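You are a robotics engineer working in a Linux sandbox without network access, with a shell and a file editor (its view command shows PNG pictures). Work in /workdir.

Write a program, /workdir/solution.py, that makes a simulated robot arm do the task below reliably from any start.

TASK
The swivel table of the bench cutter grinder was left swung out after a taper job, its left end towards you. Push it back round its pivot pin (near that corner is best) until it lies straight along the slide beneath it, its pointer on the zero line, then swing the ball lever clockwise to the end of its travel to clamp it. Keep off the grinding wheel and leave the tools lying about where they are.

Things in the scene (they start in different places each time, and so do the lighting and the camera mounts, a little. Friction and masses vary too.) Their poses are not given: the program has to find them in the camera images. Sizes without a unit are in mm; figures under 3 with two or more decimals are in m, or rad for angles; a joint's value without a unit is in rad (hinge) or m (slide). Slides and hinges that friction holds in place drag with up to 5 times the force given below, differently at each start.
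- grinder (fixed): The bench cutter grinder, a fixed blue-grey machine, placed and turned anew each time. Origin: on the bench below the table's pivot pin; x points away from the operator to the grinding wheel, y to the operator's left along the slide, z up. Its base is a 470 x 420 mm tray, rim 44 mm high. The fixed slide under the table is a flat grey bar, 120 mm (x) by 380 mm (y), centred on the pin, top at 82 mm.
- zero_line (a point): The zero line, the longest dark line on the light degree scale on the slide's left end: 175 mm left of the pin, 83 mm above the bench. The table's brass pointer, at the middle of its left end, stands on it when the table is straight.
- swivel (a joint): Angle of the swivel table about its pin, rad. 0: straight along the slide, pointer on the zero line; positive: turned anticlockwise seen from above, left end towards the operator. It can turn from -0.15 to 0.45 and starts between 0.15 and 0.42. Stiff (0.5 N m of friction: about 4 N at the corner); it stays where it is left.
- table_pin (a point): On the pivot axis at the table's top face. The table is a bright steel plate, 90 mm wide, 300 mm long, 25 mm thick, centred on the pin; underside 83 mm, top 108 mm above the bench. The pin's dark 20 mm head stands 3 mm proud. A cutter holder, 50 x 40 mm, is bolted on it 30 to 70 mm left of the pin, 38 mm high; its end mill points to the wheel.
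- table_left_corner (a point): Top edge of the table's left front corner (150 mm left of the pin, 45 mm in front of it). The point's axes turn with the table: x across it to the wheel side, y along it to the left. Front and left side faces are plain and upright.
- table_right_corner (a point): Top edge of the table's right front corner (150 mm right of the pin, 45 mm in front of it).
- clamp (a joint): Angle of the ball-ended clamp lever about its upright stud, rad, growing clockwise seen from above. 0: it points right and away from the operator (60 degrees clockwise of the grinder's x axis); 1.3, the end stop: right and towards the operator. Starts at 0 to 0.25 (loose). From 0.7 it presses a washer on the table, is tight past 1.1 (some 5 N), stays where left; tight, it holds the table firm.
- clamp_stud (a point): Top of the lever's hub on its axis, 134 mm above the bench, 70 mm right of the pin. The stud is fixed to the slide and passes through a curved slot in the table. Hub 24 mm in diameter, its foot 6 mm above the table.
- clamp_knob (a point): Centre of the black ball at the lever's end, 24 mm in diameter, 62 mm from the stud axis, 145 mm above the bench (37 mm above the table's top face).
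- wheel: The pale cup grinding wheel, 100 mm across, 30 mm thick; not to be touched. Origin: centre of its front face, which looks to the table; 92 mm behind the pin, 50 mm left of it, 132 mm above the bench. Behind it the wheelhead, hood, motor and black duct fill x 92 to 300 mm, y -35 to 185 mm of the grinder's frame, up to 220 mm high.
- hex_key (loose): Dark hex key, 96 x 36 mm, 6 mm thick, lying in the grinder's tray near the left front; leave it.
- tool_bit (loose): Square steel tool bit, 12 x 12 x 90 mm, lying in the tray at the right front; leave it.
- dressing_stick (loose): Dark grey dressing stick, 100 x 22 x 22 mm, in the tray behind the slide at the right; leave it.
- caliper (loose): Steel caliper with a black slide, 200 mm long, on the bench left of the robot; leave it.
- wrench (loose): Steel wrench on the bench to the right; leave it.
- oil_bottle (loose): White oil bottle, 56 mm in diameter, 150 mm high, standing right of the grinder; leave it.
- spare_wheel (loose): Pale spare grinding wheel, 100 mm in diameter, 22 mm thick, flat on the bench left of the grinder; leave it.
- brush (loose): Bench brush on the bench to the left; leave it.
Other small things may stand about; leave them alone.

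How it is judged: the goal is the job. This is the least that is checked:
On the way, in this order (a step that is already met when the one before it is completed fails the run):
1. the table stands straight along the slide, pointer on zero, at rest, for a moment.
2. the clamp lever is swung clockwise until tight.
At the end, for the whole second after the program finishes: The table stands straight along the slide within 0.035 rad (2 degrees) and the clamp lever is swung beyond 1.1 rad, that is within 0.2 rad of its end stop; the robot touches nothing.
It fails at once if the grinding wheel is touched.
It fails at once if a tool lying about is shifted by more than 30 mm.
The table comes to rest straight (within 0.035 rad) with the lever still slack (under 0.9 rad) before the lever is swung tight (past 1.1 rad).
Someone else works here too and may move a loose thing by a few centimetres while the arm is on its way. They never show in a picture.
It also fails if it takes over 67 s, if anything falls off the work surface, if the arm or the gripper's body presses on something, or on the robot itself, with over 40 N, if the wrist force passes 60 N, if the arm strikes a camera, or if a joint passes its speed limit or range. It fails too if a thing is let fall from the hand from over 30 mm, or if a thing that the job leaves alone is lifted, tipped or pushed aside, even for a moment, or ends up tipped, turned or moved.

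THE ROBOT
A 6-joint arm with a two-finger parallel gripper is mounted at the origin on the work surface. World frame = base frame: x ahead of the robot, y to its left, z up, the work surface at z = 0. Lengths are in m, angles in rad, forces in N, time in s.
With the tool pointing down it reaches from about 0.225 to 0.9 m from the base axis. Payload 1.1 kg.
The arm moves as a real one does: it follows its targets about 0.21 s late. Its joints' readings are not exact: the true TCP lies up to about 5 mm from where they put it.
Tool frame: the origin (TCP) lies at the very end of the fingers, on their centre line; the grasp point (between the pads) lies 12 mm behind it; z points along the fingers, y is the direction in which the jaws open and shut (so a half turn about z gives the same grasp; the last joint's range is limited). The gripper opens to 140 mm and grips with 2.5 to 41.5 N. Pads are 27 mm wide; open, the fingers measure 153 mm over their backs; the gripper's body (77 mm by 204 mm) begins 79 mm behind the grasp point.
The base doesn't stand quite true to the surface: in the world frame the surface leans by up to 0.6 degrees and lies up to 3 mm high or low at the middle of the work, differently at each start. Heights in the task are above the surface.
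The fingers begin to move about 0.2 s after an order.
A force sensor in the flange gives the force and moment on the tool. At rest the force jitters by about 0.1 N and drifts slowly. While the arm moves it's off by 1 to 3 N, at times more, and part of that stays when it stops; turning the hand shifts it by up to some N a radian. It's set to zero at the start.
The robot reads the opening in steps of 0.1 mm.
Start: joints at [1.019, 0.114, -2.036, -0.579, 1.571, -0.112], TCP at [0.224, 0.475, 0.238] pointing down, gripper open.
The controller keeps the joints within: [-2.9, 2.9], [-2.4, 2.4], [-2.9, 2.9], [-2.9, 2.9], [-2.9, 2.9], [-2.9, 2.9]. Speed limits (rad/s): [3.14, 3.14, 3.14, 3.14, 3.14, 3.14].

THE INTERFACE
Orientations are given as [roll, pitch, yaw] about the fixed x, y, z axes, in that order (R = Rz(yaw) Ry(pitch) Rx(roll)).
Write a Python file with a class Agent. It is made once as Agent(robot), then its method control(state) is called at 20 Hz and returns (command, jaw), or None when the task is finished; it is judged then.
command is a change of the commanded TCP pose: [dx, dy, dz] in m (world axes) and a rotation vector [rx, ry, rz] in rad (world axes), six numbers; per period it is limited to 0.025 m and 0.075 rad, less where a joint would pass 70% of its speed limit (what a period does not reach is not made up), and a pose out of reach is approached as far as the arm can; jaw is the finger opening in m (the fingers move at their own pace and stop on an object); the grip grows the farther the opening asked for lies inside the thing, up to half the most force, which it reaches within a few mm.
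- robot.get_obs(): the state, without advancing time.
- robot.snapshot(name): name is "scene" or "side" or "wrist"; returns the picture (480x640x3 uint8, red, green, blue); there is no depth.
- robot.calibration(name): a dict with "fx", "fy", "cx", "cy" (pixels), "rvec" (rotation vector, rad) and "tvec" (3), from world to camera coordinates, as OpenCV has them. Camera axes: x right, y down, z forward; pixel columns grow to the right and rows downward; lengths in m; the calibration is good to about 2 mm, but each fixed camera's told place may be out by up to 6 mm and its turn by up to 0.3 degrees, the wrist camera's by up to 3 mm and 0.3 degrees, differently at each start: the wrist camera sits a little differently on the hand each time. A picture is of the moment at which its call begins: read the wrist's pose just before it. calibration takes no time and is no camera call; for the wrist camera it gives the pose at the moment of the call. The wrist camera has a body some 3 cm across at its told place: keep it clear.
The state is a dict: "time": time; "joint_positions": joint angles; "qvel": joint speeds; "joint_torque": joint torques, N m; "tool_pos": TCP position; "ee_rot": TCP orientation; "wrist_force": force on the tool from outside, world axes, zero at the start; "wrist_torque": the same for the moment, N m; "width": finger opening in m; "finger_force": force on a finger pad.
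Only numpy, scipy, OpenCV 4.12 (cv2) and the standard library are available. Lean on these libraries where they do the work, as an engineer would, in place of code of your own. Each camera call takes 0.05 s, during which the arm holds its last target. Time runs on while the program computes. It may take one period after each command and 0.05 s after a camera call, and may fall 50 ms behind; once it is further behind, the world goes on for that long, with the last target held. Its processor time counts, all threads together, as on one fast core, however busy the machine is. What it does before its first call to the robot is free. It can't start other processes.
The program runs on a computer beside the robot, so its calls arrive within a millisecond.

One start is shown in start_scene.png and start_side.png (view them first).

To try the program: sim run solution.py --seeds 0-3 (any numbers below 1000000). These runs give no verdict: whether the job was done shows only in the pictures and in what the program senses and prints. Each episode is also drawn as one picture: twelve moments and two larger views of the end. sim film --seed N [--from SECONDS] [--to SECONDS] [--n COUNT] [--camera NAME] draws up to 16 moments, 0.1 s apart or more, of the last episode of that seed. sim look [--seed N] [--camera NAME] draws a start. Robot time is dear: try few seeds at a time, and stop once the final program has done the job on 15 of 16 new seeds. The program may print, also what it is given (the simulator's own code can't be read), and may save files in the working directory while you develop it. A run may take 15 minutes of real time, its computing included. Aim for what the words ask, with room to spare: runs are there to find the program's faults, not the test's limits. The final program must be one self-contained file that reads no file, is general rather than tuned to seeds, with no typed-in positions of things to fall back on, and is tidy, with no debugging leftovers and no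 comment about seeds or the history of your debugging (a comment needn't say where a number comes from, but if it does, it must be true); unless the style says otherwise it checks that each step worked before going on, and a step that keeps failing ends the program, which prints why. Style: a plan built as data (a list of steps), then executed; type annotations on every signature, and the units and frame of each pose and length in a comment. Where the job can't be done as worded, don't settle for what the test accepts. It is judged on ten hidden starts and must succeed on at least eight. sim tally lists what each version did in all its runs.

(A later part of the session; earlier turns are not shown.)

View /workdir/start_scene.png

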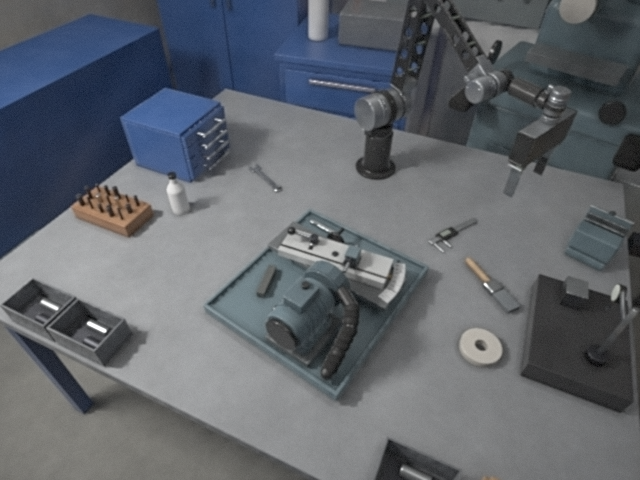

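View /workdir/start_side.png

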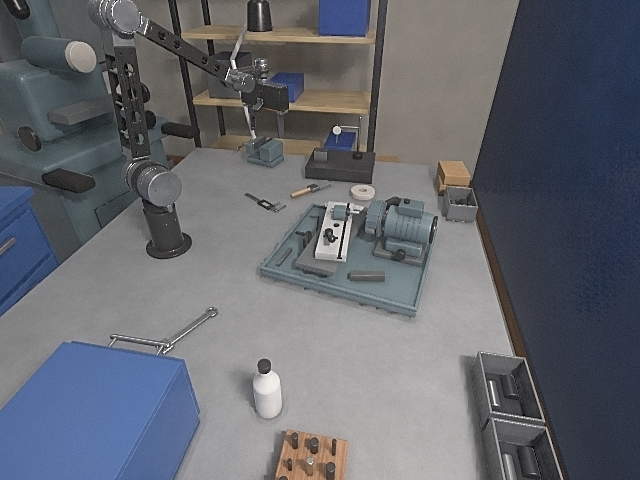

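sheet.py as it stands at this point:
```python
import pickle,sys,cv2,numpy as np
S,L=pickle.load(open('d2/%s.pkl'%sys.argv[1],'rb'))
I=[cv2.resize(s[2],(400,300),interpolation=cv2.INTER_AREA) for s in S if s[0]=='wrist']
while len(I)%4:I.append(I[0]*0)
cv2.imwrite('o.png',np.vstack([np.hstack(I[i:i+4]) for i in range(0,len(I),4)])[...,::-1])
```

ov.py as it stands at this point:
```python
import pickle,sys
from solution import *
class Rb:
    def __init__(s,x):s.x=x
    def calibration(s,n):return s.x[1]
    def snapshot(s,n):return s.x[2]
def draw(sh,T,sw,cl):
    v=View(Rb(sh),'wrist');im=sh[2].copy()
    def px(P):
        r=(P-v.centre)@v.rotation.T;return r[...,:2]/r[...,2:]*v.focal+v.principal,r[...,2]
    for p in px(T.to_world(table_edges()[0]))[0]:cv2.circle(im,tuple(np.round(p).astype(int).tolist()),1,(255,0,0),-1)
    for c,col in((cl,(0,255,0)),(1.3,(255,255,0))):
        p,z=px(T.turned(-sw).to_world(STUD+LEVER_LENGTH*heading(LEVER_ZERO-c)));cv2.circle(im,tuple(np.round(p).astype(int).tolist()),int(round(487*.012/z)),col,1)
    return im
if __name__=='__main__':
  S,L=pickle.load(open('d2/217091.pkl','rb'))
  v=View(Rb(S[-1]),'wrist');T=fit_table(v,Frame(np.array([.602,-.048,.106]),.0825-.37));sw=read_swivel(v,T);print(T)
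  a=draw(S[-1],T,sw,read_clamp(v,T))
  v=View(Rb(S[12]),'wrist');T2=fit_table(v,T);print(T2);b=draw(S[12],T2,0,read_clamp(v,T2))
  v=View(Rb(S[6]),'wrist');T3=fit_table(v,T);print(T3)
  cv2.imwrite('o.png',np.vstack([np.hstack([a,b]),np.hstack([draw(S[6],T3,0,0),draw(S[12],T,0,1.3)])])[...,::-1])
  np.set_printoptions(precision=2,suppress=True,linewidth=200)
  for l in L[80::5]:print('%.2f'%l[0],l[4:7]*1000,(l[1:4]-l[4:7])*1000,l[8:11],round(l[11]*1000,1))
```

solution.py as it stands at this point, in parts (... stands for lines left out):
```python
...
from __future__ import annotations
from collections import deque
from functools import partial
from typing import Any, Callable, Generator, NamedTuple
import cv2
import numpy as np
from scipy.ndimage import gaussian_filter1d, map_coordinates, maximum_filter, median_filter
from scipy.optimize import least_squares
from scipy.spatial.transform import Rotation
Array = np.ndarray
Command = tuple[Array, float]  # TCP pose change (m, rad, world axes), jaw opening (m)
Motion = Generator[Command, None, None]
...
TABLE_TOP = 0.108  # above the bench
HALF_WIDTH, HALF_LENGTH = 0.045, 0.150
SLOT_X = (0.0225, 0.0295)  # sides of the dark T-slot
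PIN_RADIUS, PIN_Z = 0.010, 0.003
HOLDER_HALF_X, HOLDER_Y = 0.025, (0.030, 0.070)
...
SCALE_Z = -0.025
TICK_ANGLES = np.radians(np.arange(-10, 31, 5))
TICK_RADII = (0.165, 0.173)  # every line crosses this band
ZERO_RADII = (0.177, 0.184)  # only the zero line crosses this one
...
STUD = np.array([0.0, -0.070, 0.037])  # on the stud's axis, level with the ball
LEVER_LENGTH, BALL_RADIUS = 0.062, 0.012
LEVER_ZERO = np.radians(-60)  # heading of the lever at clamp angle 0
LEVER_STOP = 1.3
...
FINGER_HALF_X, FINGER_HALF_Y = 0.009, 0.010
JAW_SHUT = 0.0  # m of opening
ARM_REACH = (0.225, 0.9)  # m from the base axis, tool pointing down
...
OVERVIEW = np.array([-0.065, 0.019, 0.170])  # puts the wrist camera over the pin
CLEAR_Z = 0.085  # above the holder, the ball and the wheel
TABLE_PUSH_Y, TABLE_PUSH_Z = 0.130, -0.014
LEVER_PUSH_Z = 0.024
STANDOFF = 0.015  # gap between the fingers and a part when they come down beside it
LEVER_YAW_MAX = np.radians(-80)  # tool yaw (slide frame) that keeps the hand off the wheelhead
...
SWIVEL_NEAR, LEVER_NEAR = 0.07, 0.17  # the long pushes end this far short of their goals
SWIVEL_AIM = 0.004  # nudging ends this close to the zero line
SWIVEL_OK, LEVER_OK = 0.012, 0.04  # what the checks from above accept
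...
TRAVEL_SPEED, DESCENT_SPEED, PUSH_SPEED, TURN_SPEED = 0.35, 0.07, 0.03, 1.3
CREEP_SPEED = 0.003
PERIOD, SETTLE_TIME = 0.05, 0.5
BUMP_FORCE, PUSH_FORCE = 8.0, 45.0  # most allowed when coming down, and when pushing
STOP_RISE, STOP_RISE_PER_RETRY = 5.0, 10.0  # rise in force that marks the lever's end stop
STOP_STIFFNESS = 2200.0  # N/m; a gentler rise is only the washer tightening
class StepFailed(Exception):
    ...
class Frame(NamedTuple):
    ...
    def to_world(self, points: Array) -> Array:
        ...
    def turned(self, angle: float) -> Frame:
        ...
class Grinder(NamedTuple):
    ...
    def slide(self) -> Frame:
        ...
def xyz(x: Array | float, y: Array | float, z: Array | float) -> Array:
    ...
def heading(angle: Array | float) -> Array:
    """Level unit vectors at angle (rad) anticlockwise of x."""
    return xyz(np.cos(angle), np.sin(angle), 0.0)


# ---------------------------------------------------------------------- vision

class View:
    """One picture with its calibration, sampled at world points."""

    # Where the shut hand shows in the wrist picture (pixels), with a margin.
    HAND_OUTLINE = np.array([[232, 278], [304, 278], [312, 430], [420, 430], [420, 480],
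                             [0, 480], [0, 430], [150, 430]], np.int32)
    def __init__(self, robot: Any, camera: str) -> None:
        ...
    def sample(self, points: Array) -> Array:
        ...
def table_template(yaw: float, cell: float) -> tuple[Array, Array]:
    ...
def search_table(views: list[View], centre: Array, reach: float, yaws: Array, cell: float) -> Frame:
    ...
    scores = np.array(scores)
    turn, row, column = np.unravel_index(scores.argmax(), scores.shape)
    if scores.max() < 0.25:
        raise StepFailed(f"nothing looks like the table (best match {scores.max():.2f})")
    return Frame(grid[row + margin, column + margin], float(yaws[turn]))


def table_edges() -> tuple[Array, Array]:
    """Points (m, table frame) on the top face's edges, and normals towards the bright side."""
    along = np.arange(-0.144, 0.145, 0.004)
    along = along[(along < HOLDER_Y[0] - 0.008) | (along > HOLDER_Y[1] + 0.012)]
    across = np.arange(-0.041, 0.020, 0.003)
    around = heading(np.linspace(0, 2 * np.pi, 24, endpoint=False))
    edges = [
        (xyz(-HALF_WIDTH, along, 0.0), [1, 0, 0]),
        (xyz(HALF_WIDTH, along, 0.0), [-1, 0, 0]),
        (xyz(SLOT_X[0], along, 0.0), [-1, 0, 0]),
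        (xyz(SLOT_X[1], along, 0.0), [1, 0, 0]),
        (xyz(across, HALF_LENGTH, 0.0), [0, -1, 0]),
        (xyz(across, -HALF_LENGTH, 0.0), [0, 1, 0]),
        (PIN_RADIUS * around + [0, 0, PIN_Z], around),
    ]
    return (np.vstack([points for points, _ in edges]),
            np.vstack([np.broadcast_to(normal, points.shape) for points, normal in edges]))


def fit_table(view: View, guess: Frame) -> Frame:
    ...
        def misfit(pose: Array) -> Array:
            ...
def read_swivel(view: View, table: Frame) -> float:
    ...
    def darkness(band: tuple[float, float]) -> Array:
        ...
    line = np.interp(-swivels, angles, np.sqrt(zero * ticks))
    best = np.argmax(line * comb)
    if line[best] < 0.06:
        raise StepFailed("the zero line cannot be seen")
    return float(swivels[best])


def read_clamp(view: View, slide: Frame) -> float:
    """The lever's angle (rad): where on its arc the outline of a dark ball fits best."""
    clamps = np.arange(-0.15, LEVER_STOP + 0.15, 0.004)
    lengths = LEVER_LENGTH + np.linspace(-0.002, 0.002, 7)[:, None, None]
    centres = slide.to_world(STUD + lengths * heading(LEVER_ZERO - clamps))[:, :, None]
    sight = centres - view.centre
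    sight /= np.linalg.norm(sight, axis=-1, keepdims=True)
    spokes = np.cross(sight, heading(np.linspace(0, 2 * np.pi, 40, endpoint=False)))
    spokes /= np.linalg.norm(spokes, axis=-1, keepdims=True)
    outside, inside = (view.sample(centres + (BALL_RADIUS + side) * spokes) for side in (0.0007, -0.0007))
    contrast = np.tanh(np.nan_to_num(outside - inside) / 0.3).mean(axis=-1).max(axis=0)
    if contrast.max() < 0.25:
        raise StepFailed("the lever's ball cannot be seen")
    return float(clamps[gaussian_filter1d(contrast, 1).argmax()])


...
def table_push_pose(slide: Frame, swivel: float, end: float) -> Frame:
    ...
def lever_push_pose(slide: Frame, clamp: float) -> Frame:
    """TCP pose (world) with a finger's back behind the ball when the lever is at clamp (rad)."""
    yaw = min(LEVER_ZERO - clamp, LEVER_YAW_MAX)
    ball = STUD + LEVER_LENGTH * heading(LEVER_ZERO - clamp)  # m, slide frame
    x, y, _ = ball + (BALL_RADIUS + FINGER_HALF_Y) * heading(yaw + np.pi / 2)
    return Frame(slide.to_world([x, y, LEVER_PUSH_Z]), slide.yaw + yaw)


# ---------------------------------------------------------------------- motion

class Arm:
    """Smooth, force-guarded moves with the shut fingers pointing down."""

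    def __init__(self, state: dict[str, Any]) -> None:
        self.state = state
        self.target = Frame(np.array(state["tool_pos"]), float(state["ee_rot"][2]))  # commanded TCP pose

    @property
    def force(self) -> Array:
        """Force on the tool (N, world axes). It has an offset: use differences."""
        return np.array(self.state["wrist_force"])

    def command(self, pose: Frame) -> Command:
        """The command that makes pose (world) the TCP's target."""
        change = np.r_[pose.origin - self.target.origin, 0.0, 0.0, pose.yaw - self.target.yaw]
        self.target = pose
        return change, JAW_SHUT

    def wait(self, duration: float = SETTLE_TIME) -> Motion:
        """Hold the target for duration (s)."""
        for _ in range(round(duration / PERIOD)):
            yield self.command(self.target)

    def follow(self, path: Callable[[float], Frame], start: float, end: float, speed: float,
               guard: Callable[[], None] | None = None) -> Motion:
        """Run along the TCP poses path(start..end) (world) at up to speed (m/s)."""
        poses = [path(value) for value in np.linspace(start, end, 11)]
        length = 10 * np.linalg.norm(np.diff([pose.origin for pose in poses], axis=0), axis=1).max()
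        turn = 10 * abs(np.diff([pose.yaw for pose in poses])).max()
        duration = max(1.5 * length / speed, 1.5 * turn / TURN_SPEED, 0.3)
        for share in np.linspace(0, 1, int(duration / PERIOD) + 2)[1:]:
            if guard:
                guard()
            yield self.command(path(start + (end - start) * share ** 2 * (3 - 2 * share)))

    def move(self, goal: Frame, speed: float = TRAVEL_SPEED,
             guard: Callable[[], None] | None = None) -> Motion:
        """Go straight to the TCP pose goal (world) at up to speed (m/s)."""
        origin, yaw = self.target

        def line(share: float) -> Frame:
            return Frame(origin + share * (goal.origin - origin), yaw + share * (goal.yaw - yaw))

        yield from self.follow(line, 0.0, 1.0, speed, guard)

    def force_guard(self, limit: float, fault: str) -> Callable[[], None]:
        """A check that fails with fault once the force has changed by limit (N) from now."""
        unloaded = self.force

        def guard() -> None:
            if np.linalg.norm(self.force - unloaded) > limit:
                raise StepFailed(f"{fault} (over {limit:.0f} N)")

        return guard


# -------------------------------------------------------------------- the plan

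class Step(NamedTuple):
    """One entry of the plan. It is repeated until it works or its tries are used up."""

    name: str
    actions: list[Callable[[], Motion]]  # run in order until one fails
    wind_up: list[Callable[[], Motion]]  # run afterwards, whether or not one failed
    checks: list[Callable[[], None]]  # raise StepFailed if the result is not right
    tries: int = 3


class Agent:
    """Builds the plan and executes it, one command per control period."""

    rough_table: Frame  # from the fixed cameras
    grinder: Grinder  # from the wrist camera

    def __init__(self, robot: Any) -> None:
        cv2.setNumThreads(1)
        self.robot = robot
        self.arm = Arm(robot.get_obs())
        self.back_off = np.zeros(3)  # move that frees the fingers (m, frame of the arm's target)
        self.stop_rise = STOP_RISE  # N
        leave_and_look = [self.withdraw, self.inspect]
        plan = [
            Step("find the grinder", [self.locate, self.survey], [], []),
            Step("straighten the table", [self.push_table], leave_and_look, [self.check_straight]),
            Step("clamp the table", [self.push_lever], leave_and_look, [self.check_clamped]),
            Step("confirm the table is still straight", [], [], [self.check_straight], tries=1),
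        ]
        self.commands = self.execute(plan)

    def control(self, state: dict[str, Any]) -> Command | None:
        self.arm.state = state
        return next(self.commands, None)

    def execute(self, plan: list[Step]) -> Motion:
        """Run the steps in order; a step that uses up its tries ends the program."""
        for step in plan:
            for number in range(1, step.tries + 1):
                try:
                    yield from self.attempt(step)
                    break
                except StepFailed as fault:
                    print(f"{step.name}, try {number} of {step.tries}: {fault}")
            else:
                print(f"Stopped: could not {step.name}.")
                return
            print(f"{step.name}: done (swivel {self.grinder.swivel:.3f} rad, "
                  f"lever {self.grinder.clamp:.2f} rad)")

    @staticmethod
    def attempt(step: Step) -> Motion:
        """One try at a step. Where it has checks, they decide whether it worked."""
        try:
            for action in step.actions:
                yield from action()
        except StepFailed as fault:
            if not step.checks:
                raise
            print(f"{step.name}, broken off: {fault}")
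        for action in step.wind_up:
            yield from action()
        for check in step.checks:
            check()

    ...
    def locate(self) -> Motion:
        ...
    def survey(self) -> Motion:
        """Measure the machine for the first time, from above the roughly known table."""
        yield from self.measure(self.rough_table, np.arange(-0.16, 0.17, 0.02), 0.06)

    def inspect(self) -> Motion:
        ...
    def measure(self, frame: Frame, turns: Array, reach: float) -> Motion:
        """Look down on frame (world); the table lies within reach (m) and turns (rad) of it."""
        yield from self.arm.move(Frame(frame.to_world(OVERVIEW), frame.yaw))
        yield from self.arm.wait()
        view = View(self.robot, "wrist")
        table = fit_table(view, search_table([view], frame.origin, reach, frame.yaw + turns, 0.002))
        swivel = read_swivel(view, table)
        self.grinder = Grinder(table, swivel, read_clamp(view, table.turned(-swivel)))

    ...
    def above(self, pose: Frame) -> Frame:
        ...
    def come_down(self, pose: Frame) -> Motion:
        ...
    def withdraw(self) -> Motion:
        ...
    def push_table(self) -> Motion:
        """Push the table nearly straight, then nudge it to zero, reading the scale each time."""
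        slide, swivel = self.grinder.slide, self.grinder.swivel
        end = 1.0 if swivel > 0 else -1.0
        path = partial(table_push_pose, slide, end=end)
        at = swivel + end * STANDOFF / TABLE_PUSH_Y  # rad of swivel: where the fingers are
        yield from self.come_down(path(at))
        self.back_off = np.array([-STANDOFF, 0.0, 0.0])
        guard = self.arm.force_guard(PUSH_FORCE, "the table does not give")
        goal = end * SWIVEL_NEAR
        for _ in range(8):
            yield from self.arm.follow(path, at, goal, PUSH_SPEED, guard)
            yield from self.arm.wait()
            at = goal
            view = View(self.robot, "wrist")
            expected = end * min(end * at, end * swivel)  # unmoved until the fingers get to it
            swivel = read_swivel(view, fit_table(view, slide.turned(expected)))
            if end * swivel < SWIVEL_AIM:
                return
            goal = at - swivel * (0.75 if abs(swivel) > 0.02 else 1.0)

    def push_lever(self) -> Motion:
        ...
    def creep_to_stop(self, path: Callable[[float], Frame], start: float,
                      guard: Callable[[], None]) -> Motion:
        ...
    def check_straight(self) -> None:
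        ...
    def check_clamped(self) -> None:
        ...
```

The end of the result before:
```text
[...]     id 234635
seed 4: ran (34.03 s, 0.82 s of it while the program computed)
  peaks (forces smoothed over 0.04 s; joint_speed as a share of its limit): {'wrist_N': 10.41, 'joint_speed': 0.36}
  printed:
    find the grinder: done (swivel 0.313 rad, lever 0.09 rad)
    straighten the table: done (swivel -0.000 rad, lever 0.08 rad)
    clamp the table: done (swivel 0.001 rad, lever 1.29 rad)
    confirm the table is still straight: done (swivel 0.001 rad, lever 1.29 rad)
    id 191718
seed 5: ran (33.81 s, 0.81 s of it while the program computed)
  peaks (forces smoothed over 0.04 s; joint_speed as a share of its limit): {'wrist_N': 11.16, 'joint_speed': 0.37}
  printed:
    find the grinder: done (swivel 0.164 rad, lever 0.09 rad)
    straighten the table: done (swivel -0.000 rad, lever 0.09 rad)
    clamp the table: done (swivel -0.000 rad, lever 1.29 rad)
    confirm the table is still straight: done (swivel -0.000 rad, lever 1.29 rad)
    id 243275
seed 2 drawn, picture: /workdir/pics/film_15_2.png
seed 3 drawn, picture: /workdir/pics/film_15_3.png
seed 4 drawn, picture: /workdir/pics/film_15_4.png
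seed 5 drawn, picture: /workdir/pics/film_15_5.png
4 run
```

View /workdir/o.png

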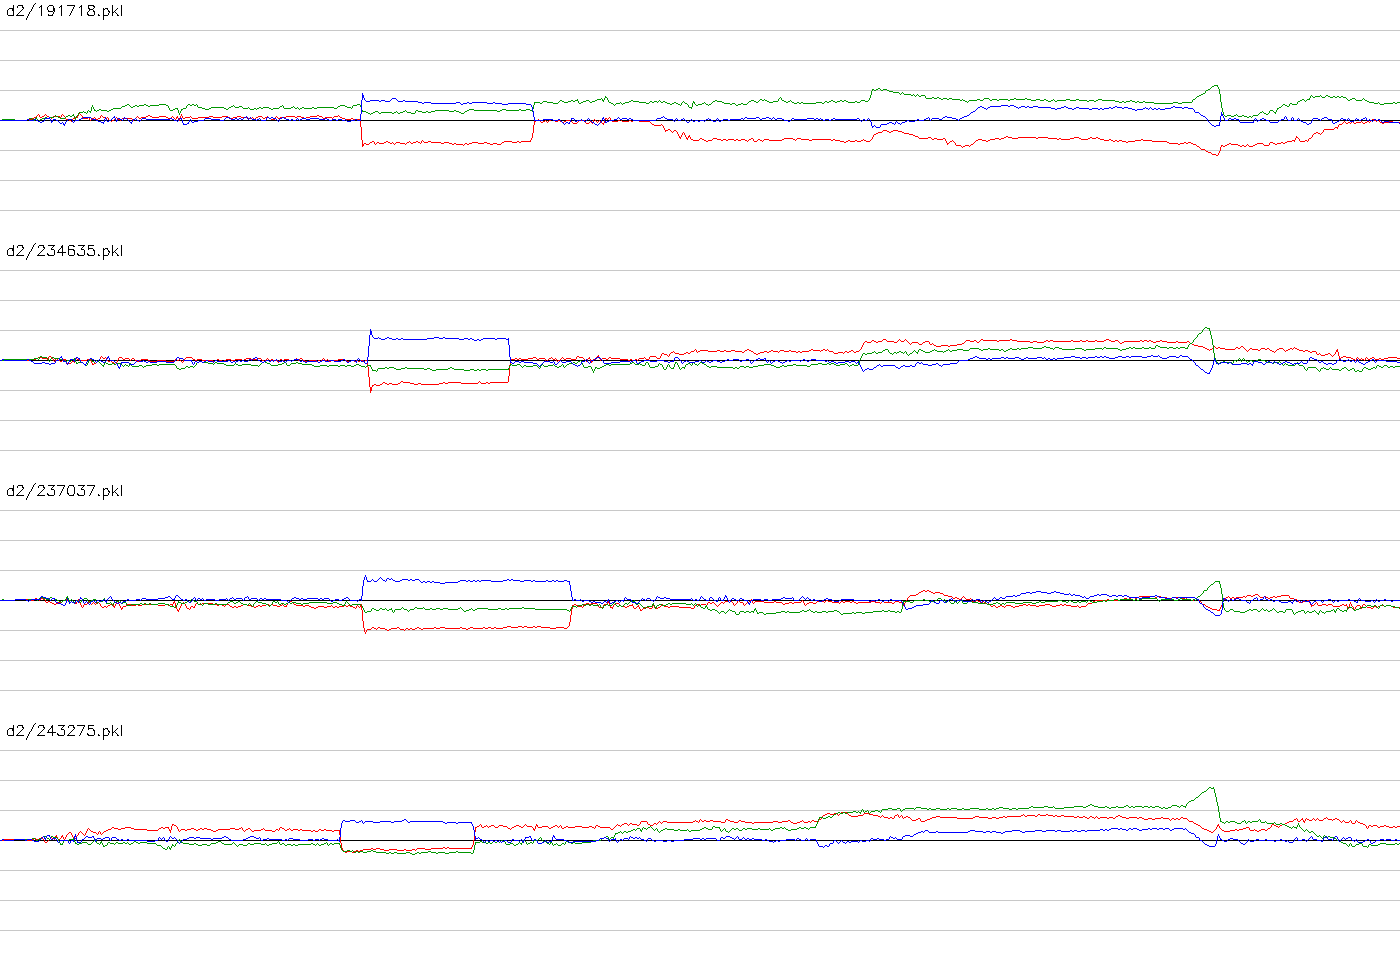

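```bash
cd /workdir; cat > ed.py <<'E'
s=open('solution.py').read()
def rep(a,b):
    global s
    assert s.count(a)==1,a
    s=s.replace(a,b)
rep("2200.0","1400.0")
rep('''    def wait(self,''','''    def halt(self) -> Command:
        """The command that brings the target back to where the lagging TCP is."""
        return self.command(Frame(np.array(self.state["tool_pos"]), self.target.yaw))

    def wait(self,''')
rep('''    @staticmethod
    def attempt(step''','''    def attempt(self, step''')
rep('''broken off: {fault}")
''','''broken off: {fault}")
            yield self.arm.halt()
''')
open('solution.py','w').write(s)
E
python3 ed.py; cat > inj.py <<'E'

_B=Agent
class Agent(_B):
    n=0;m=0
    def push_table(s):
        global SWIVEL_NEAR
        s.n+=1; SWIVEL_NEAR=-0.05 if s.n==1 else 0.07
        yield from super().push_table()
    def creep_to_stop(s,*a):
        s.m+=1
        if s.m==1: raise StepFailed('injected')
        yield from super().creep_to_stop(*a)
E
cat solution.py inj.py tail.py > dbg.py; sim run dbg.py --seeds 6
```

```text
seed 6: ran (31.87 s, 1.12 s of it while the program computed)
  peaks (forces smoothed over 0.04 s; joint_speed as a share of its limit): {'wrist_N': 10.91, 'joint_speed': 0.24}
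  printed:
    find the grinder: done (swivel 0.416 rad, lever 0.15 rad)
    straighten the table, try 1 of 3: the table stands -0.049 rad off the zero line
    straighten the table, broken off: the zero line cannot be seen
    straighten the table, try 2 of 3: the table stands -0.049 rad off the zero line
    straighten the table, broken off: the zero line cannot be seen
    straighten the table, try 3 of 3: the table stands -0.049 rad off the zero line
    Stopped: could not straighten the table.
    id 206474
seed 6 drawn, picture: /workdir/pics/film_16_6.png
1 run
```

```bash
cd /workdir; cat > ed.py <<'E'
s=open('solution.py').read()
def rep(a,b):
    global s
    assert s.count(a)==1,a
    s=s.replace(a,b)
rep('''            swivel = read_swivel(view, fit_table(view, slide.turned(expected)))
''','''            table = fit_table(view, slide.turned(expected))
            # From the right corner the scale is out of sight, so the table's heading serves.
            swivel = read_swivel(view, table) if end > 0 else table.yaw - slide.yaw
''')
rep("reading the scale each time","looking after each nudge")
open('solution.py','w').write(s)
E
grep -q "right corner the scale" solution.py || python3 ed.py; cat solution.py inj.py tail.py > dbg.py; sim run dbg.py --seeds 6; python3 sheet.py 206474
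```

View /workdir/o.png

```text
seed 6: ran (53.16 s, 1.31 s of it while the program computed)
  peaks (forces smoothed over 0.04 s; joint_speed as a share of its limit): {'wrist_N': 10.91, 'joint_speed': 0.36}
  printed:
    find the grinder: done (swivel 0.416 rad, lever 0.15 rad)
    straighten the table, try 1 of 3: the table stands -0.049 rad off the zero line
    straighten the table: done (swivel -0.001 rad, lever 0.15 rad)
    clamp the table, broken off: injected
    clamp the table, try 1 of 3: the lever is at 1.09 rad, short of its stop
    clamp the table: done (swivel 0.000 rad, lever 1.29 rad)
    confirm the table is still straight: done (swivel 0.000 rad, lever 1.29 rad)
    id 206474
seed 6 drawn, picture: /workdir/pics/film_17_6.png
1 run
```

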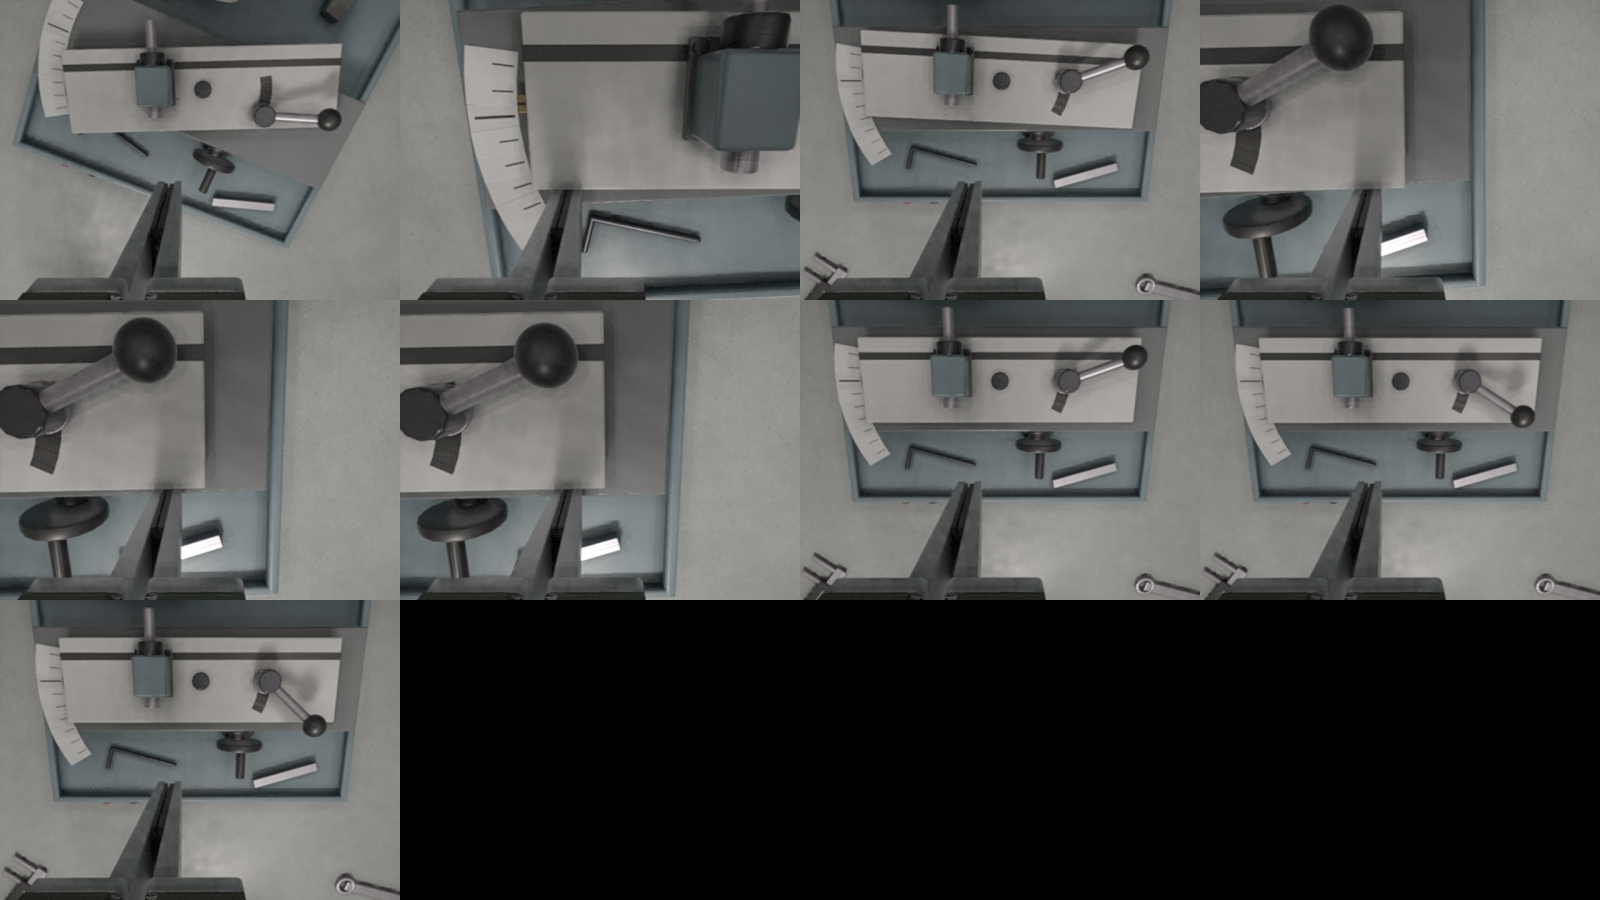

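```bash
cd /workdir; python3 - <<'E'
s=open('solution.py').read()
a='''        yield from self.measure(self.rough_table, np.arange(-0.16, 0.17, 0.02), 0.06)
'''
assert a in s
s=s.replace(a,'''        turn = 0.14  # rad towards the slide, which brings the zero line well into view
        yield from self.measure(self.rough_table.turned(-turn), turn + np.arange(-0.16, 0.17, 0.02), 0.06)
''')
open('solution.py','w').write(s)
E
sim run solution.py --seeds 100-107
```

```text
seed 100: ran (34.73 s, 0.68 s of it while the program computed)
  peaks (forces smoothed over 0.04 s; joint_speed as a share of its limit): {'wrist_N': 12.49, 'joint_speed': 0.36}
  printed:
    find the grinder: done (swivel 0.412 rad, lever 0.14 rad)
    straighten the table: done (swivel -0.000 rad, lever 0.14 rad)
    clamp the table: done (swivel 0.000 rad, lever 1.29 rad)
    confirm the table is still straight: done (swivel 0.000 rad, lever 1.29 rad)
seed 101: ran (33.62 s, 0.62 s of it while the program computed)
  peaks (forces smoothed over 0.04 s; joint_speed as a share of its limit): {'wrist_N': 11.26, 'joint_speed': 0.37}
  printed:
    find the grinder: done (swivel 0.230 rad, lever 0.23 rad)
    straighten the table: done (swivel -0.001 rad, lever 0.23 rad)
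    clamp the table: done (swivel -0.001 rad, lever 1.30 rad)
    confirm the table is still straight: done (swivel -0.001 rad, lever 1.30 rad)
seed 102: ran (7.64 s, 1.19 s of it while the program computed)
  peaks (forces smoothed over 0.04 s; joint_speed as a share of its limit): {'wrist_N': 0.48, 'joint_speed': 0.25}
  printed:
    find the grinder, try 1 of 3: the zero line cannot be seen
    find the grinder, try 2 of 3: the zero line cannot be seen
    find the grinder, try 3 of 3: the zero line cannot be seen
    Stopped: could not find the grinder.
seed 103: ran (34.4 s, 0.65 s of it while the program computed)
  peaks (forces smoothed over 0.04 s; joint_speed as a share of its limit): {'wrist_N': 12.46, 'joint_speed': 0.37}
  printed:
    find the grinder: done (swivel 0.382 rad, lever 0.03 rad)
    straighten the table: done (swivel -0.001 rad, lever 0.03 rad)
    clamp the table: done (swivel -0.001 rad, lever 1.29 rad)
    confirm the table is still straight: done (swivel -0.001 rad, lever 1.29 rad)
seed 104: ran (33.35 s, 0.65 s of it while the program computed)
  peaks (forces smoothed over 0.04 s; joint_speed as a share of its limit): {'wrist_N': 12.08, 'joint_speed': 0.36}
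  printed:
    find the grinder: done (swivel 0.250 rad, lever 0.19 rad)
    straighten the table: done (swivel -0.002 rad, lever 0.18 rad)
    clamp the table: done (swivel -0.002 rad, lever 1.29 rad)
    confirm the table is still straight: done (swivel -0.002 rad, lever 1.29 rad)
seed 105: ran (34.81 s, 0.61 s of it while the program computed)
  peaks (forces smoothed over 0.04 s; joint_speed as a share of its limit): {'wrist_N': 10.81, 'joint_speed': 0.36}
  printed:
    find the grinder: done (swivel 0.256 rad, lever 0.05 rad)
    straighten the table: done (swivel -0.001 rad, lever 0.05 rad)
    clamp the table: done (swivel -0.001 rad, lever 1.29 rad)
    confirm the table is still straight: done (swivel -0.001 rad, lever 1.29 rad)
seed 106: ran (34.71 s, 0.66 s of it while the program computed)
  peaks (forces smoothed over 0.04 s; joint_speed as a share of its limit): {'wrist_N': 11.57, 'joint_speed': 0.37}
  printed:
    find the grinder: done (swivel 0.411 rad, lever 0.04 rad)
    straighten the table: done (swivel -0.001 rad, lever 0.04 rad)
    clamp the table: done (swivel -0.001 rad, lever 1.29 rad)
    confirm the table is still straight: done (swivel -0.001 rad, lever 1.29 rad)
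seed 107: ran (34.43 s, 0.72 s of it while the program computed)
  peaks (forces smoothed over 0.04 s; joint_speed as a share of its limit): {'wrist_N': 10.12, 'joint_speed': 0.37}
  printed:
    find the grinder: done (swivel 0.282 rad, lever 0.01 rad)
    straighten the table: done (swivel 0.000 rad, lever 0.01 rad)
    clamp the table: done (swivel -0.000 rad, lever 1.29 rad)
    confirm the table is still straight: done (swivel -0.000 rad, lever 1.29 rad)
seed 100 drawn, picture: /workdir/pics/film_25_100.png
seed 101 drawn, picture: /workdir/pics/film_25_101.png
seed 102 drawn, picture: /workdir/pics/film_25_102.png
seed 103 drawn, picture: /workdir/pics/film_25_103.png
seed 104 drawn, picture: /workdir/pics/film_25_104.png
seed 105 drawn, picture: /workdir/pics/film_25_105.png
seed 106 drawn, picture: /workdir/pics/film_25_106.png
seed 107 drawn, picture: /workdir/pics/film_25_107.png
8 run
```

```bash
cd /workdir; cat solution.py tail.py > dbg.py; sim run dbg.py --seeds 102 | grep id
```

View /workdir/pics/film_25_102.png

```text
    id 200202
```

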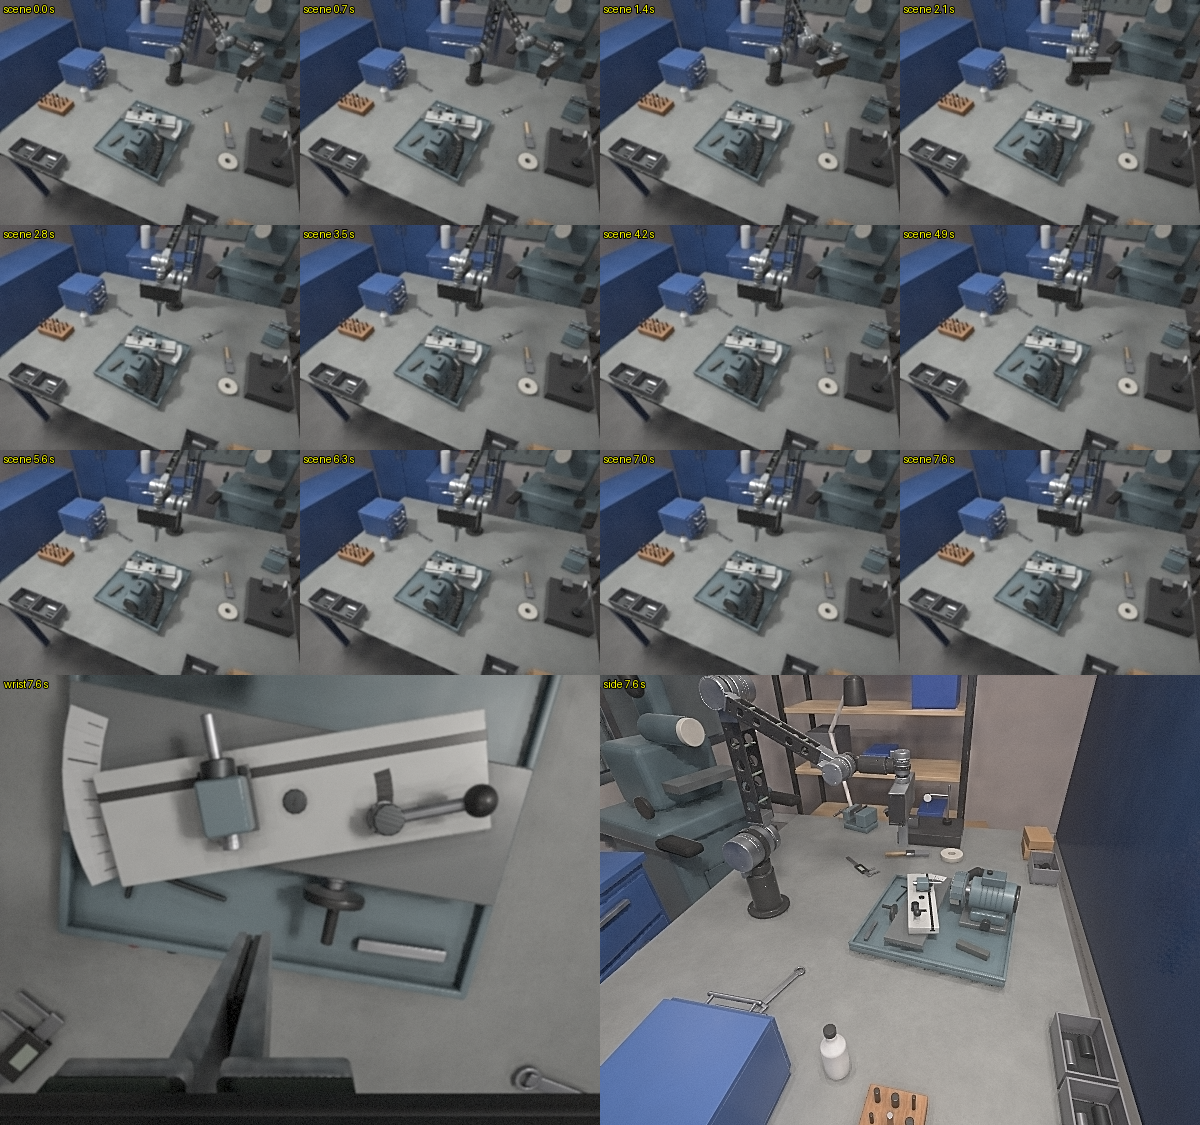

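```bash
cd /workdir; cat > o2.py <<'E'
from ov import *
import solution,glob
keep={}
def prof(fr,ev,arg):
    if ev=='return' and fr.f_code.co_name in('read_swivel','fit_table'):keep[fr.f_code.co_name]=dict(fr.f_locals)
S,L=pickle.load(open('d2/200202.pkl','rb'))
r=search_table([View(Rb(s),s[0]) for s in S[:2]],np.array([.56,0,.108]),.34,np.arange(-.7,1.3,.06),.005)
v=View(Rb(S[2]),'wrist');g=search_table([v],r.origin,.06,r.yaw+np.arange(-.16,.17,.02),.002)
sys.setprofile(prof);T=fit_table(v,g);print(r,g,T)
try:read_swivel(v,T)
except Exception as e:print(e)
sys.setprofile(None);k=keep['read_swivel'];print(k['swivels'][k['best']],k['line'].max(),k['zero'].max(),k['ticks'].max(),keep['fit_table']['agreement'])
rr,t=np.meshgrid(np.arange(.21,.14,-1/4000),np.arange(1280)*.001-.8,indexing='ij')
P=np.nan_to_num(np.exp(v.sample(T.to_world(rr[...,None]*heading(t+np.pi/2)+[0,0,-.025])))-30).astype('u1')
cv2.imwrite('o.png',np.vstack([np.hstack([S[2][2],draw(S[2],T,0,0)]),np.dstack([P]*3)])[...,::-1])
E
python3 o2.py
```

View /workdir/o.png

```text
Frame(origin=array([0.565, 0.015, 0.108]), yaw=0.20000000000000084) Frame(origin=array([0.557, 0.037, 0.108]), yaw=0.22000000000000075) Frame(origin=array([0.55559262, 0.04325269, 0.09881319]), yaw=0.21649840669463638)
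the zero line cannot be seen
0.4685000000000005 0.009499249979847075 0.025871731 0.05302732 0.9461883408071748
```

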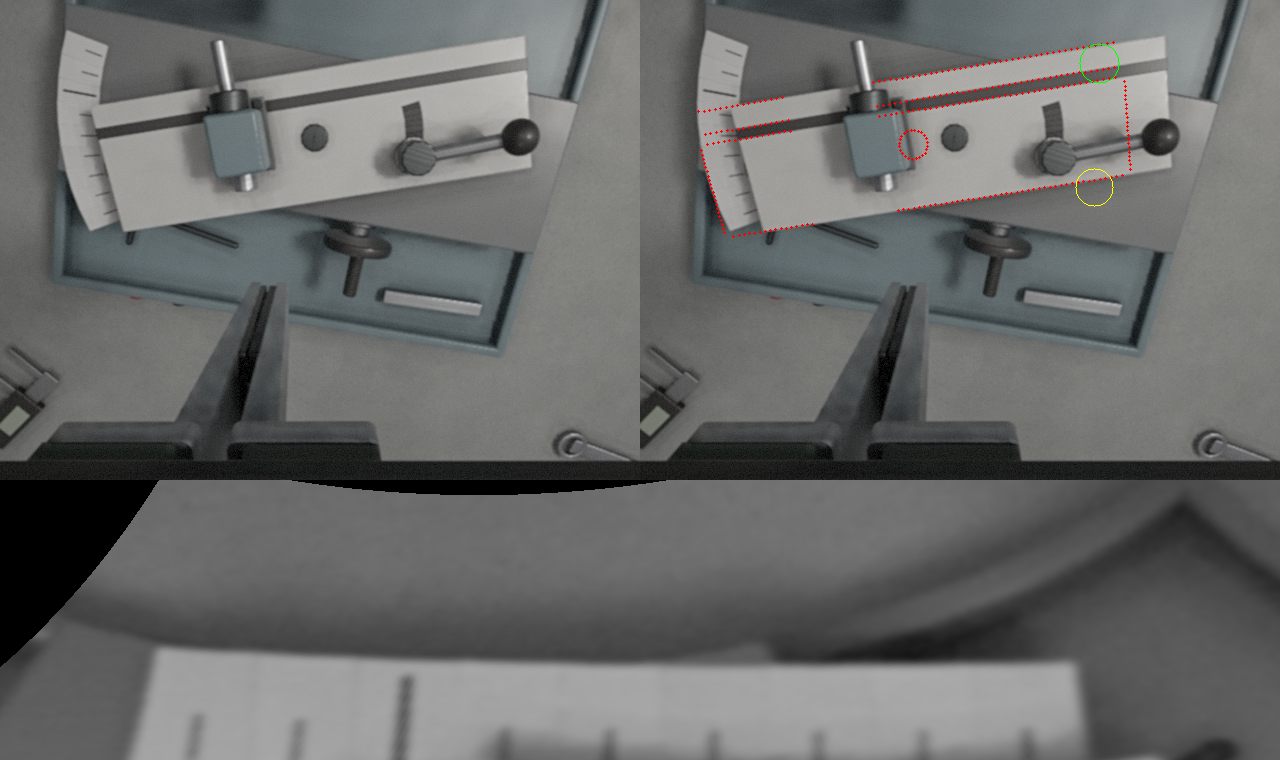

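```bash
cd /workdir; cat > ed.py <<'E'
s=open('solution.py').read()
def rep(a,b):
    global s
    assert s.count(a)==1,a
    s=s.replace(a,b)
rep('''def table_edges()''','''def centre_on_pin(view: View, table: Frame) -> Frame:
    """Shift the table's frame onto the pin's dark head: an outline match can slip lengthwise."""
    across, along = np.arange(-0.008, 0.008, 0.0007), np.arange(-0.09, 0.09, 0.0007)  # m, table frame
    shifts = xyz(across[:, None], along, 0.0).reshape(-1, 3)
    centres = table.to_world(shifts + [0, 0, PIN_Z])[:, None]
    spokes = heading(np.linspace(0, 2 * np.pi, 24, endpoint=False))
    outside, inside = (view.sample(centres + (PIN_RADIUS + side) * spokes) for side in (0.0012, -0.0012))
    contrast = np.percentile(np.nan_to_num(outside - inside), 25, axis=1)
    if contrast.max() < 0.1:
        raise StepFailed("the pivot pin cannot be seen")
    return Frame(table.to_world(shifts[contrast.argmax()]), table.yaw)


def table_edges()''')
rep('''        table = fit_table(view, search_table([view], frame.origin, reach, frame.yaw + turns, 0.002))
''','''        outline = search_table([view], frame.origin, reach, frame.yaw + turns, 0.002)
        table = fit_table(view, centre_on_pin(view, outline))
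''')
rep("[[232, 278], [304, 278], [312, 430], [420, 430], [420, 480],","[[228, 272], [306, 272], [312, 415], [420, 415], [420, 480],")
rep("[0, 430], [150, 430]","[0, 415], [150, 415]")
open('solution.py','w').write(s)
E
grep -q centre_on_pin solution.py || python3 ed.py
cat > o3.py <<'E'
from ov import *
import glob
keep={}
def prof(fr,ev,arg):
    if ev=='return' and fr.f_code.co_name in('read_swivel','fit_table','centre_on_pin','read_clamp','search_table'):keep[fr.f_code.co_name]=dict(fr.f_locals)
sys.setprofile(prof);rng=np.random.default_rng(0)
def meas(sh,o,yaws,reach):
    v=View(Rb(sh),'wrist');g=search_table([v],o,reach,yaws,.002);T=fit_table(v,centre_on_pin(v,g));s=read_swivel(v,T);c=read_clamp(v,T.turned(-s));return T,s,c,g
def q():
    k=keep['centre_on_pin'];c=k['contrast'];far=np.linalg.norm(k['shifts']-k['shifts'][c.argmax()],axis=1)>.005;r=keep['read_swivel'];b=keep['read_clamp'];bc=b['contrast']
    return 'pin %.2f/%.2f n %d agr %.2f line %.2f ball %.2f/%.2f'%(c.max(),c[far].max(),keep['fit_table']['found'].sum(),keep['fit_table']['agreement'],r['line'][r['best']],bc.max(),bc[abs(b['clamps']-b['clamps'][bc.argmax()])>.15].max())
def deg(sh):
    im=(sh[2]/255.)**rng.uniform(.7,1.4)*255*rng.uniform(.55,1.4);im=cv2.GaussianBlur(im,(0,0),rng.uniform(.2,.9))+rng.normal(0,3,im.shape);return(sh[0],sh[1],im.clip(0,255).astype('u1'))
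for f in sorted(glob.glob('d2/*')):
    S,L=pickle.load(open(f,'rb'))
    r=search_table([View(Rb(s),s[0]) for s in S[:2]],np.array([.5625,0,.108]),.3375,np.arange(-.7,1.3,.06),.005)
    k=keep['search_table'];s=k['scores'].max(0).copy();b=s.max();s[k['row']-6:k['row']+7,k['column']-16:k['column']+17]=0
    T,sw,c,g=meas(S[2],r.origin,r.yaw+np.arange(-.16,.17,.02),.06)
    print(f,'coarse %.2f/%.2f'%(b,s.max()),np.round((r.origin-T.origin)*1000),np.round((g.origin-T.origin)*1000),'%.3f %.3f'%(sw,c),q())
    _,s2,c2,_=meas(S[-1],T.origin,T.yaw-sw+np.arange(-.15,.46,.03),.012);print('     end %.3f %.3f'%(s2,c2),q())
    out=[]
    for i in range(5):
        try:_,s2,c2,_=meas(deg(S[2]),r.origin,r.yaw+np.arange(-.16,.17,.02),.06);out.append('%.3f/%.2f'%(s2-sw,c2-c))
        except StepFailed as e:out.append(str(e))
    print('     degraded',out)
    if '2002' in f or '2064' in f:continue
    out=[]
    for d in(-.06,-.03,0,.03,.06):
        v=View(Rb(deg(S[3])),'wrist')
        try:out.append(round(read_swivel(v,fit_table(v,T.turned(-sw+.07+d))),3))
        except StepFailed as e:out.append(str(e))
    print('     close',out)
E
python3 o3.py
```

```text
d2/191718.pkl coarse 0.58/0.37 [ 1. -0.  5.] [1. 2. 5.] 0.313 0.086 pin 0.38/0.07 n 281 agr 1.00 line 0.36 ball 0.75/0.12
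     end 0.001 1.294 pin 0.40/0.02 n 289 agr 1.00 line 0.39 ball 0.72/0.13
     degraded ['0.000/0.00', '0.000/0.00', '0.001/0.00', '0.000/0.00', '0.000/0.00']
     close [0.068, 0.068, 0.068, 0.068, 0.068]
d2/200202.pkl coarse 0.56/0.39 [ 6. -5.  9.] [-4. 21.  9.] 0.334 0.118 pin 0.37/0.03 n 291 agr 0.99 line 0.35 ball 0.81/0.11
     end 0.335 0.118 pin 0.43/0.03 n 291 agr 0.99 line 0.35 ball 0.81/0.10
     degraded ['0.000/0.00', '0.000/-0.00', '0.000/0.00', '0.000/0.00', '0.000/0.00']
d2/206474.pkl coarse 0.60/0.35 [8. 4. 1.] [-0. -0.  1.] 0.416 0.146 pin 0.48/0.04 n 283 agr 0.98 line 0.37 ball 0.71/0.11
     end 0.000 1.286 pin 0.51/0.03 n 279 agr 1.00 line 0.35 ball 0.70/0.14
     degraded ['-0.001/0.00', '0.000/0.00', '-0.001/0.00', '-0.001/0.00', '-0.001/0.00']
d2/234635.pkl coarse 0.56/0.32 [10. -1.  5.] [-0.  1.  5.] 0.175 0.118 pin 0.40/0.07 n 279 agr 1.00 line 0.30 ball 0.71/0.22
     end -0.001 1.302 pin 0.43/0.04 n 282 agr 1.00 line 0.26 ball 0.42/0.17
     degraded ['0.000/-0.00', '0.000/0.00', '0.000/0.00', '0.000/0.00', '0.000/0.00']
     close [0.062, 0.062, 0.062, 0.063, 0.062]
d2/237037.pkl coarse 0.55/0.39 [10.  9.  6.] [0. 1. 6.] 0.311 0.186 pin 0.45/0.03 n 281 agr 1.00 line 0.29 ball 0.54/0.12
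     end -0.001 1.294 pin 0.49/0.03 n 279 agr 0.99 line 0.29 ball 0.68/0.14
     degraded ['0.000/-0.00', '0.000/-0.00', '0.000/-0.00', '0.000/0.00', '0.000/0.00']
     close [0.078, 0.078, 0.078, 0.078, 0.078]
d2/243275.pkl coarse 0.53/0.32 [1. 2. 6.] [-1.  2.  6.] 0.164 0.098 pin 0.41/0.07 n 278 agr 1.00 line 0.29 ball 0.71/0.21
     end -0.000 1.286 pin 0.47/0.05 n 281 agr 0.98 line 0.25 ball 0.78/0.16
     degraded ['-0.001/0.00', '0.000/-0.00', '0.000/-0.00', '-0.001/0.00', '0.000/-0.00']
     close [0.043, 0.042, 0.044, 0.043, 0.043]
```

```bash
cd /workdir; sim run solution.py --seeds 200-207 | grep -v -e printed -e confirm; sed -n 1,80p solution.py
```

```text
seed 200: ran (33.62 s, 0.77 s of it while the program computed)
  peaks (forces smoothed over 0.04 s; joint_speed as a share of its limit): {'wrist_N': 10.39, 'joint_speed': 0.36}
    find the grinder: done (swivel 0.305 rad, lever 0.14 rad)
    straighten the table: done (swivel 0.001 rad, lever 0.14 rad)
    clamp the table: done (swivel 0.001 rad, lever 1.29 rad)
seed 201: ran (33.49 s, 0.79 s of it while the program computed)
  peaks (forces smoothed over 0.04 s; joint_speed as a share of its limit): {'wrist_N': 11.18, 'joint_speed': 0.37}
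    find the grinder: done (swivel 0.335 rad, lever 0.13 rad)
    straighten the table: done (swivel -0.001 rad, lever 0.13 rad)
    clamp the table: done (swivel -0.001 rad, lever 1.29 rad)
seed 202: ran (33.26 s, 0.81 s of it while the program computed)
  peaks (forces smoothed over 0.04 s; joint_speed as a share of its limit): {'wrist_N': 12.68, 'joint_speed': 0.37}
    find the grinder: done (swivel 0.231 rad, lever 0.11 rad)
    straighten the table: done (swivel -0.000 rad, lever 0.11 rad)
    clamp the table: done (swivel -0.001 rad, lever 1.29 rad)
seed 203: ran (32.81 s, 0.71 s of it while the program computed)
  peaks (forces smoothed over 0.04 s; joint_speed as a share of its limit): {'wrist_N': 11.07, 'joint_speed': 0.36}
    find the grinder: done (swivel 0.236 rad, lever 0.21 rad)
    straighten the table: done (swivel 0.001 rad, lever 0.21 rad)
    clamp the table: done (swivel 0.001 rad, lever 1.30 rad)
seed 204: ran (32.92 s, 0.72 s of it while the program computed)
  peaks (forces smoothed over 0.04 s; joint_speed as a share of its limit): {'wrist_N': 11.85, 'joint_speed': 0.36}
    find the grinder: done (swivel 0.151 rad, lever 0.06 rad)
    straighten the table: done (swivel -0.000 rad, lever 0.06 rad)
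    clamp the table: done (swivel -0.001 rad, lever 1.30 rad)
seed 205: ran (34.86 s, 0.71 s of it while the program computed)
  peaks (forces smoothed over 0.04 s; joint_speed as a share of its limit): {'wrist_N': 11.36, 'joint_speed': 0.37}
    find the grinder: done (swivel 0.262 rad, lever 0.04 rad)
    straighten the table: done (swivel -0.000 rad, lever 0.04 rad)
    clamp the table: done (swivel 0.000 rad, lever 1.29 rad)
seed 206: ran (46.73 s, 0.98 s of it while the program computed)
  peaks (forces smoothed over 0.04 s; joint_speed as a share of its limit): {'wrist_N': 12.08, 'joint_speed': 0.37}
    find the grinder: done (swivel 0.391 rad, lever 0.03 rad)
    straighten the table, try 1 of 3: the table stands -0.012 rad off the zero line
    straighten the table: done (swivel -0.001 rad, lever 0.03 rad)
    clamp the table: done (swivel -0.001 rad, lever 1.30 rad)
seed 207: ran (32.84 s, 0.69 s of it while the program computed)
  peaks (forces smoothed over 0.04 s; joint_speed as a share of its limit): {'wrist_N': 11.39, 'joint_speed': 0.36}
    find the grinder: done (swivel 0.209 rad, lever 0.23 rad)
    straighten the table: done (swivel -0.001 rad, lever 0.23 rad)
    clamp the table: done (swivel -0.000 rad, lever 1.29 rad)
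seed 200 drawn, picture: /workdir/pics/film_34_200.png
seed 201 drawn, picture: /workdir/pics/film_34_201.png
seed 202 drawn, picture: /workdir/pics/film_34_202.png
seed 203 drawn, picture: /workdir/pics/film_34_203.png
seed 204 drawn, picture: /workdir/pics/film_34_204.png
seed 205 drawn, picture: /workdir/pics/film_34_205.png
seed 206 drawn, picture: /workdir/pics/film_34_206.png
seed 207 drawn, picture: /workdir/pics/film_34_207.png
8 run
"""Push the cutter grinder's swivel table straight, then clamp it with the ball lever.

The fixed cameras find the table roughly. The wrist camera then fits the table's
edges, reads the degree scale and finds the lever's ball. Both jobs are done by
pushing with the shut fingers: the table while watching the scale, the lever until
its end stop is felt. Each is checked from above afterwards.

Units are m, rad, N and s. Frames:
  world    the robot's base: x ahead, y left, z up.
  table    origin on the pivot axis in the table's top face; x across the table
           to the wheel, y along it to the left, z up. It turns with the table.
  slide    the table frame as it is when the table is straight.
  tool     origin at the TCP; z along the fingers, y the way the jaws open.
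"""
from __future__ import annotations

from collections import deque
from functools import partial
from typing import Any, Callable, Generator, NamedTuple

import cv2
import numpy as np
from scipy.ndimage import gaussian_filter1d, map_coordinates, maximum_filter, median_filter
from scipy.optimize import least_squares
from scipy.spatial.transform import Rotation

Array = np.ndarray
Command = tuple[Array, float]  # TCP pose change (m, rad, world axes), jaw opening (m)
Motion = Generator[Command, None, None]

# The table (m, table frame unless said otherwise).
TABLE_TOP = 0.108  # above the bench
HALF_WIDTH, HALF_LENGTH = 0.045, 0.150
SLOT_X = (0.0225, 0.0295)  # sides of the dark T-slot
PIN_RADIUS, PIN_Z = 0.010, 0.003
HOLDER_HALF_X, HOLDER_Y = 0.025, (0.030, 0.070)

# The degree scale (slide frame; radii in m from the pin, angles in rad from +y).
SCALE_Z = -0.025
TICK_ANGLES = np.radians(np.arange(-10, 31, 5))
TICK_RADII = (0.165, 0.173)  # every line crosses this band
ZERO_RADII = (0.177, 0.184)  # only the zero line crosses this one

# The clamp lever (m and rad, slide frame).
STUD = np.array([0.0, -0.070, 0.037])  # on the stud's axis, level with the ball
LEVER_LENGTH, BALL_RADIUS = 0.062, 0.012
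LEVER_ZERO = np.radians(-60)  # heading of the lever at clamp angle 0
LEVER_STOP = 1.3

# The shut fingers (m, tool frame): half their size near the tip, along x and y.
FINGER_HALF_X, FINGER_HALF_Y = 0.009, 0.010
JAW_SHUT = 0.0  # m of opening
ARM_REACH = (0.225, 0.9)  # m from the base axis, tool pointing down

# Places for the TCP (m, table frame).
OVERVIEW = np.array([-0.065, 0.019, 0.170])  # puts the wrist camera over the pin
CLEAR_Z = 0.085  # above the holder, the ball and the wheel
TABLE_PUSH_Y, TABLE_PUSH_Z = 0.130, -0.014
LEVER_PUSH_Z = 0.024
STANDOFF = 0.015  # gap between the fingers and a part when they come down beside it
LEVER_YAW_MAX = np.radians(-80)  # tool yaw (slide frame) that keeps the hand off the wheelhead

# Angles (rad).
SWIVEL_NEAR, LEVER_NEAR = 0.07, 0.17  # the long pushes end this far short of their goals
SWIVEL_AIM = 0.004  # nudging ends this close to the zero line
SWIVEL_OK, LEVER_OK = 0.012, 0.04  # what the checks from above accept

# Peak speeds (m/s, rad/s), times (s) and forces (N).
TRAVEL_SPEED, DESCENT_SPEED, PUSH_SPEED, TURN_SPEED = 0.35, 0.07, 0.03, 1.3
CREEP_SPEED = 0.003
PERIOD, SETTLE_TIME = 0.05, 0.5
BUMP_FORCE, PUSH_FORCE = 8.0, 45.0  # most allowed when coming down, and when pushing
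STOP_RISE, STOP_RISE_PER_RETRY = 5.0, 10.0  # rise in force that marks the lever's end stop
STOP_STIFFNESS = 1400.0  # N/m; a gentler rise is only the washer tightening


class StepFailed(Exception):
    """A step did not work; the message says why."""
```

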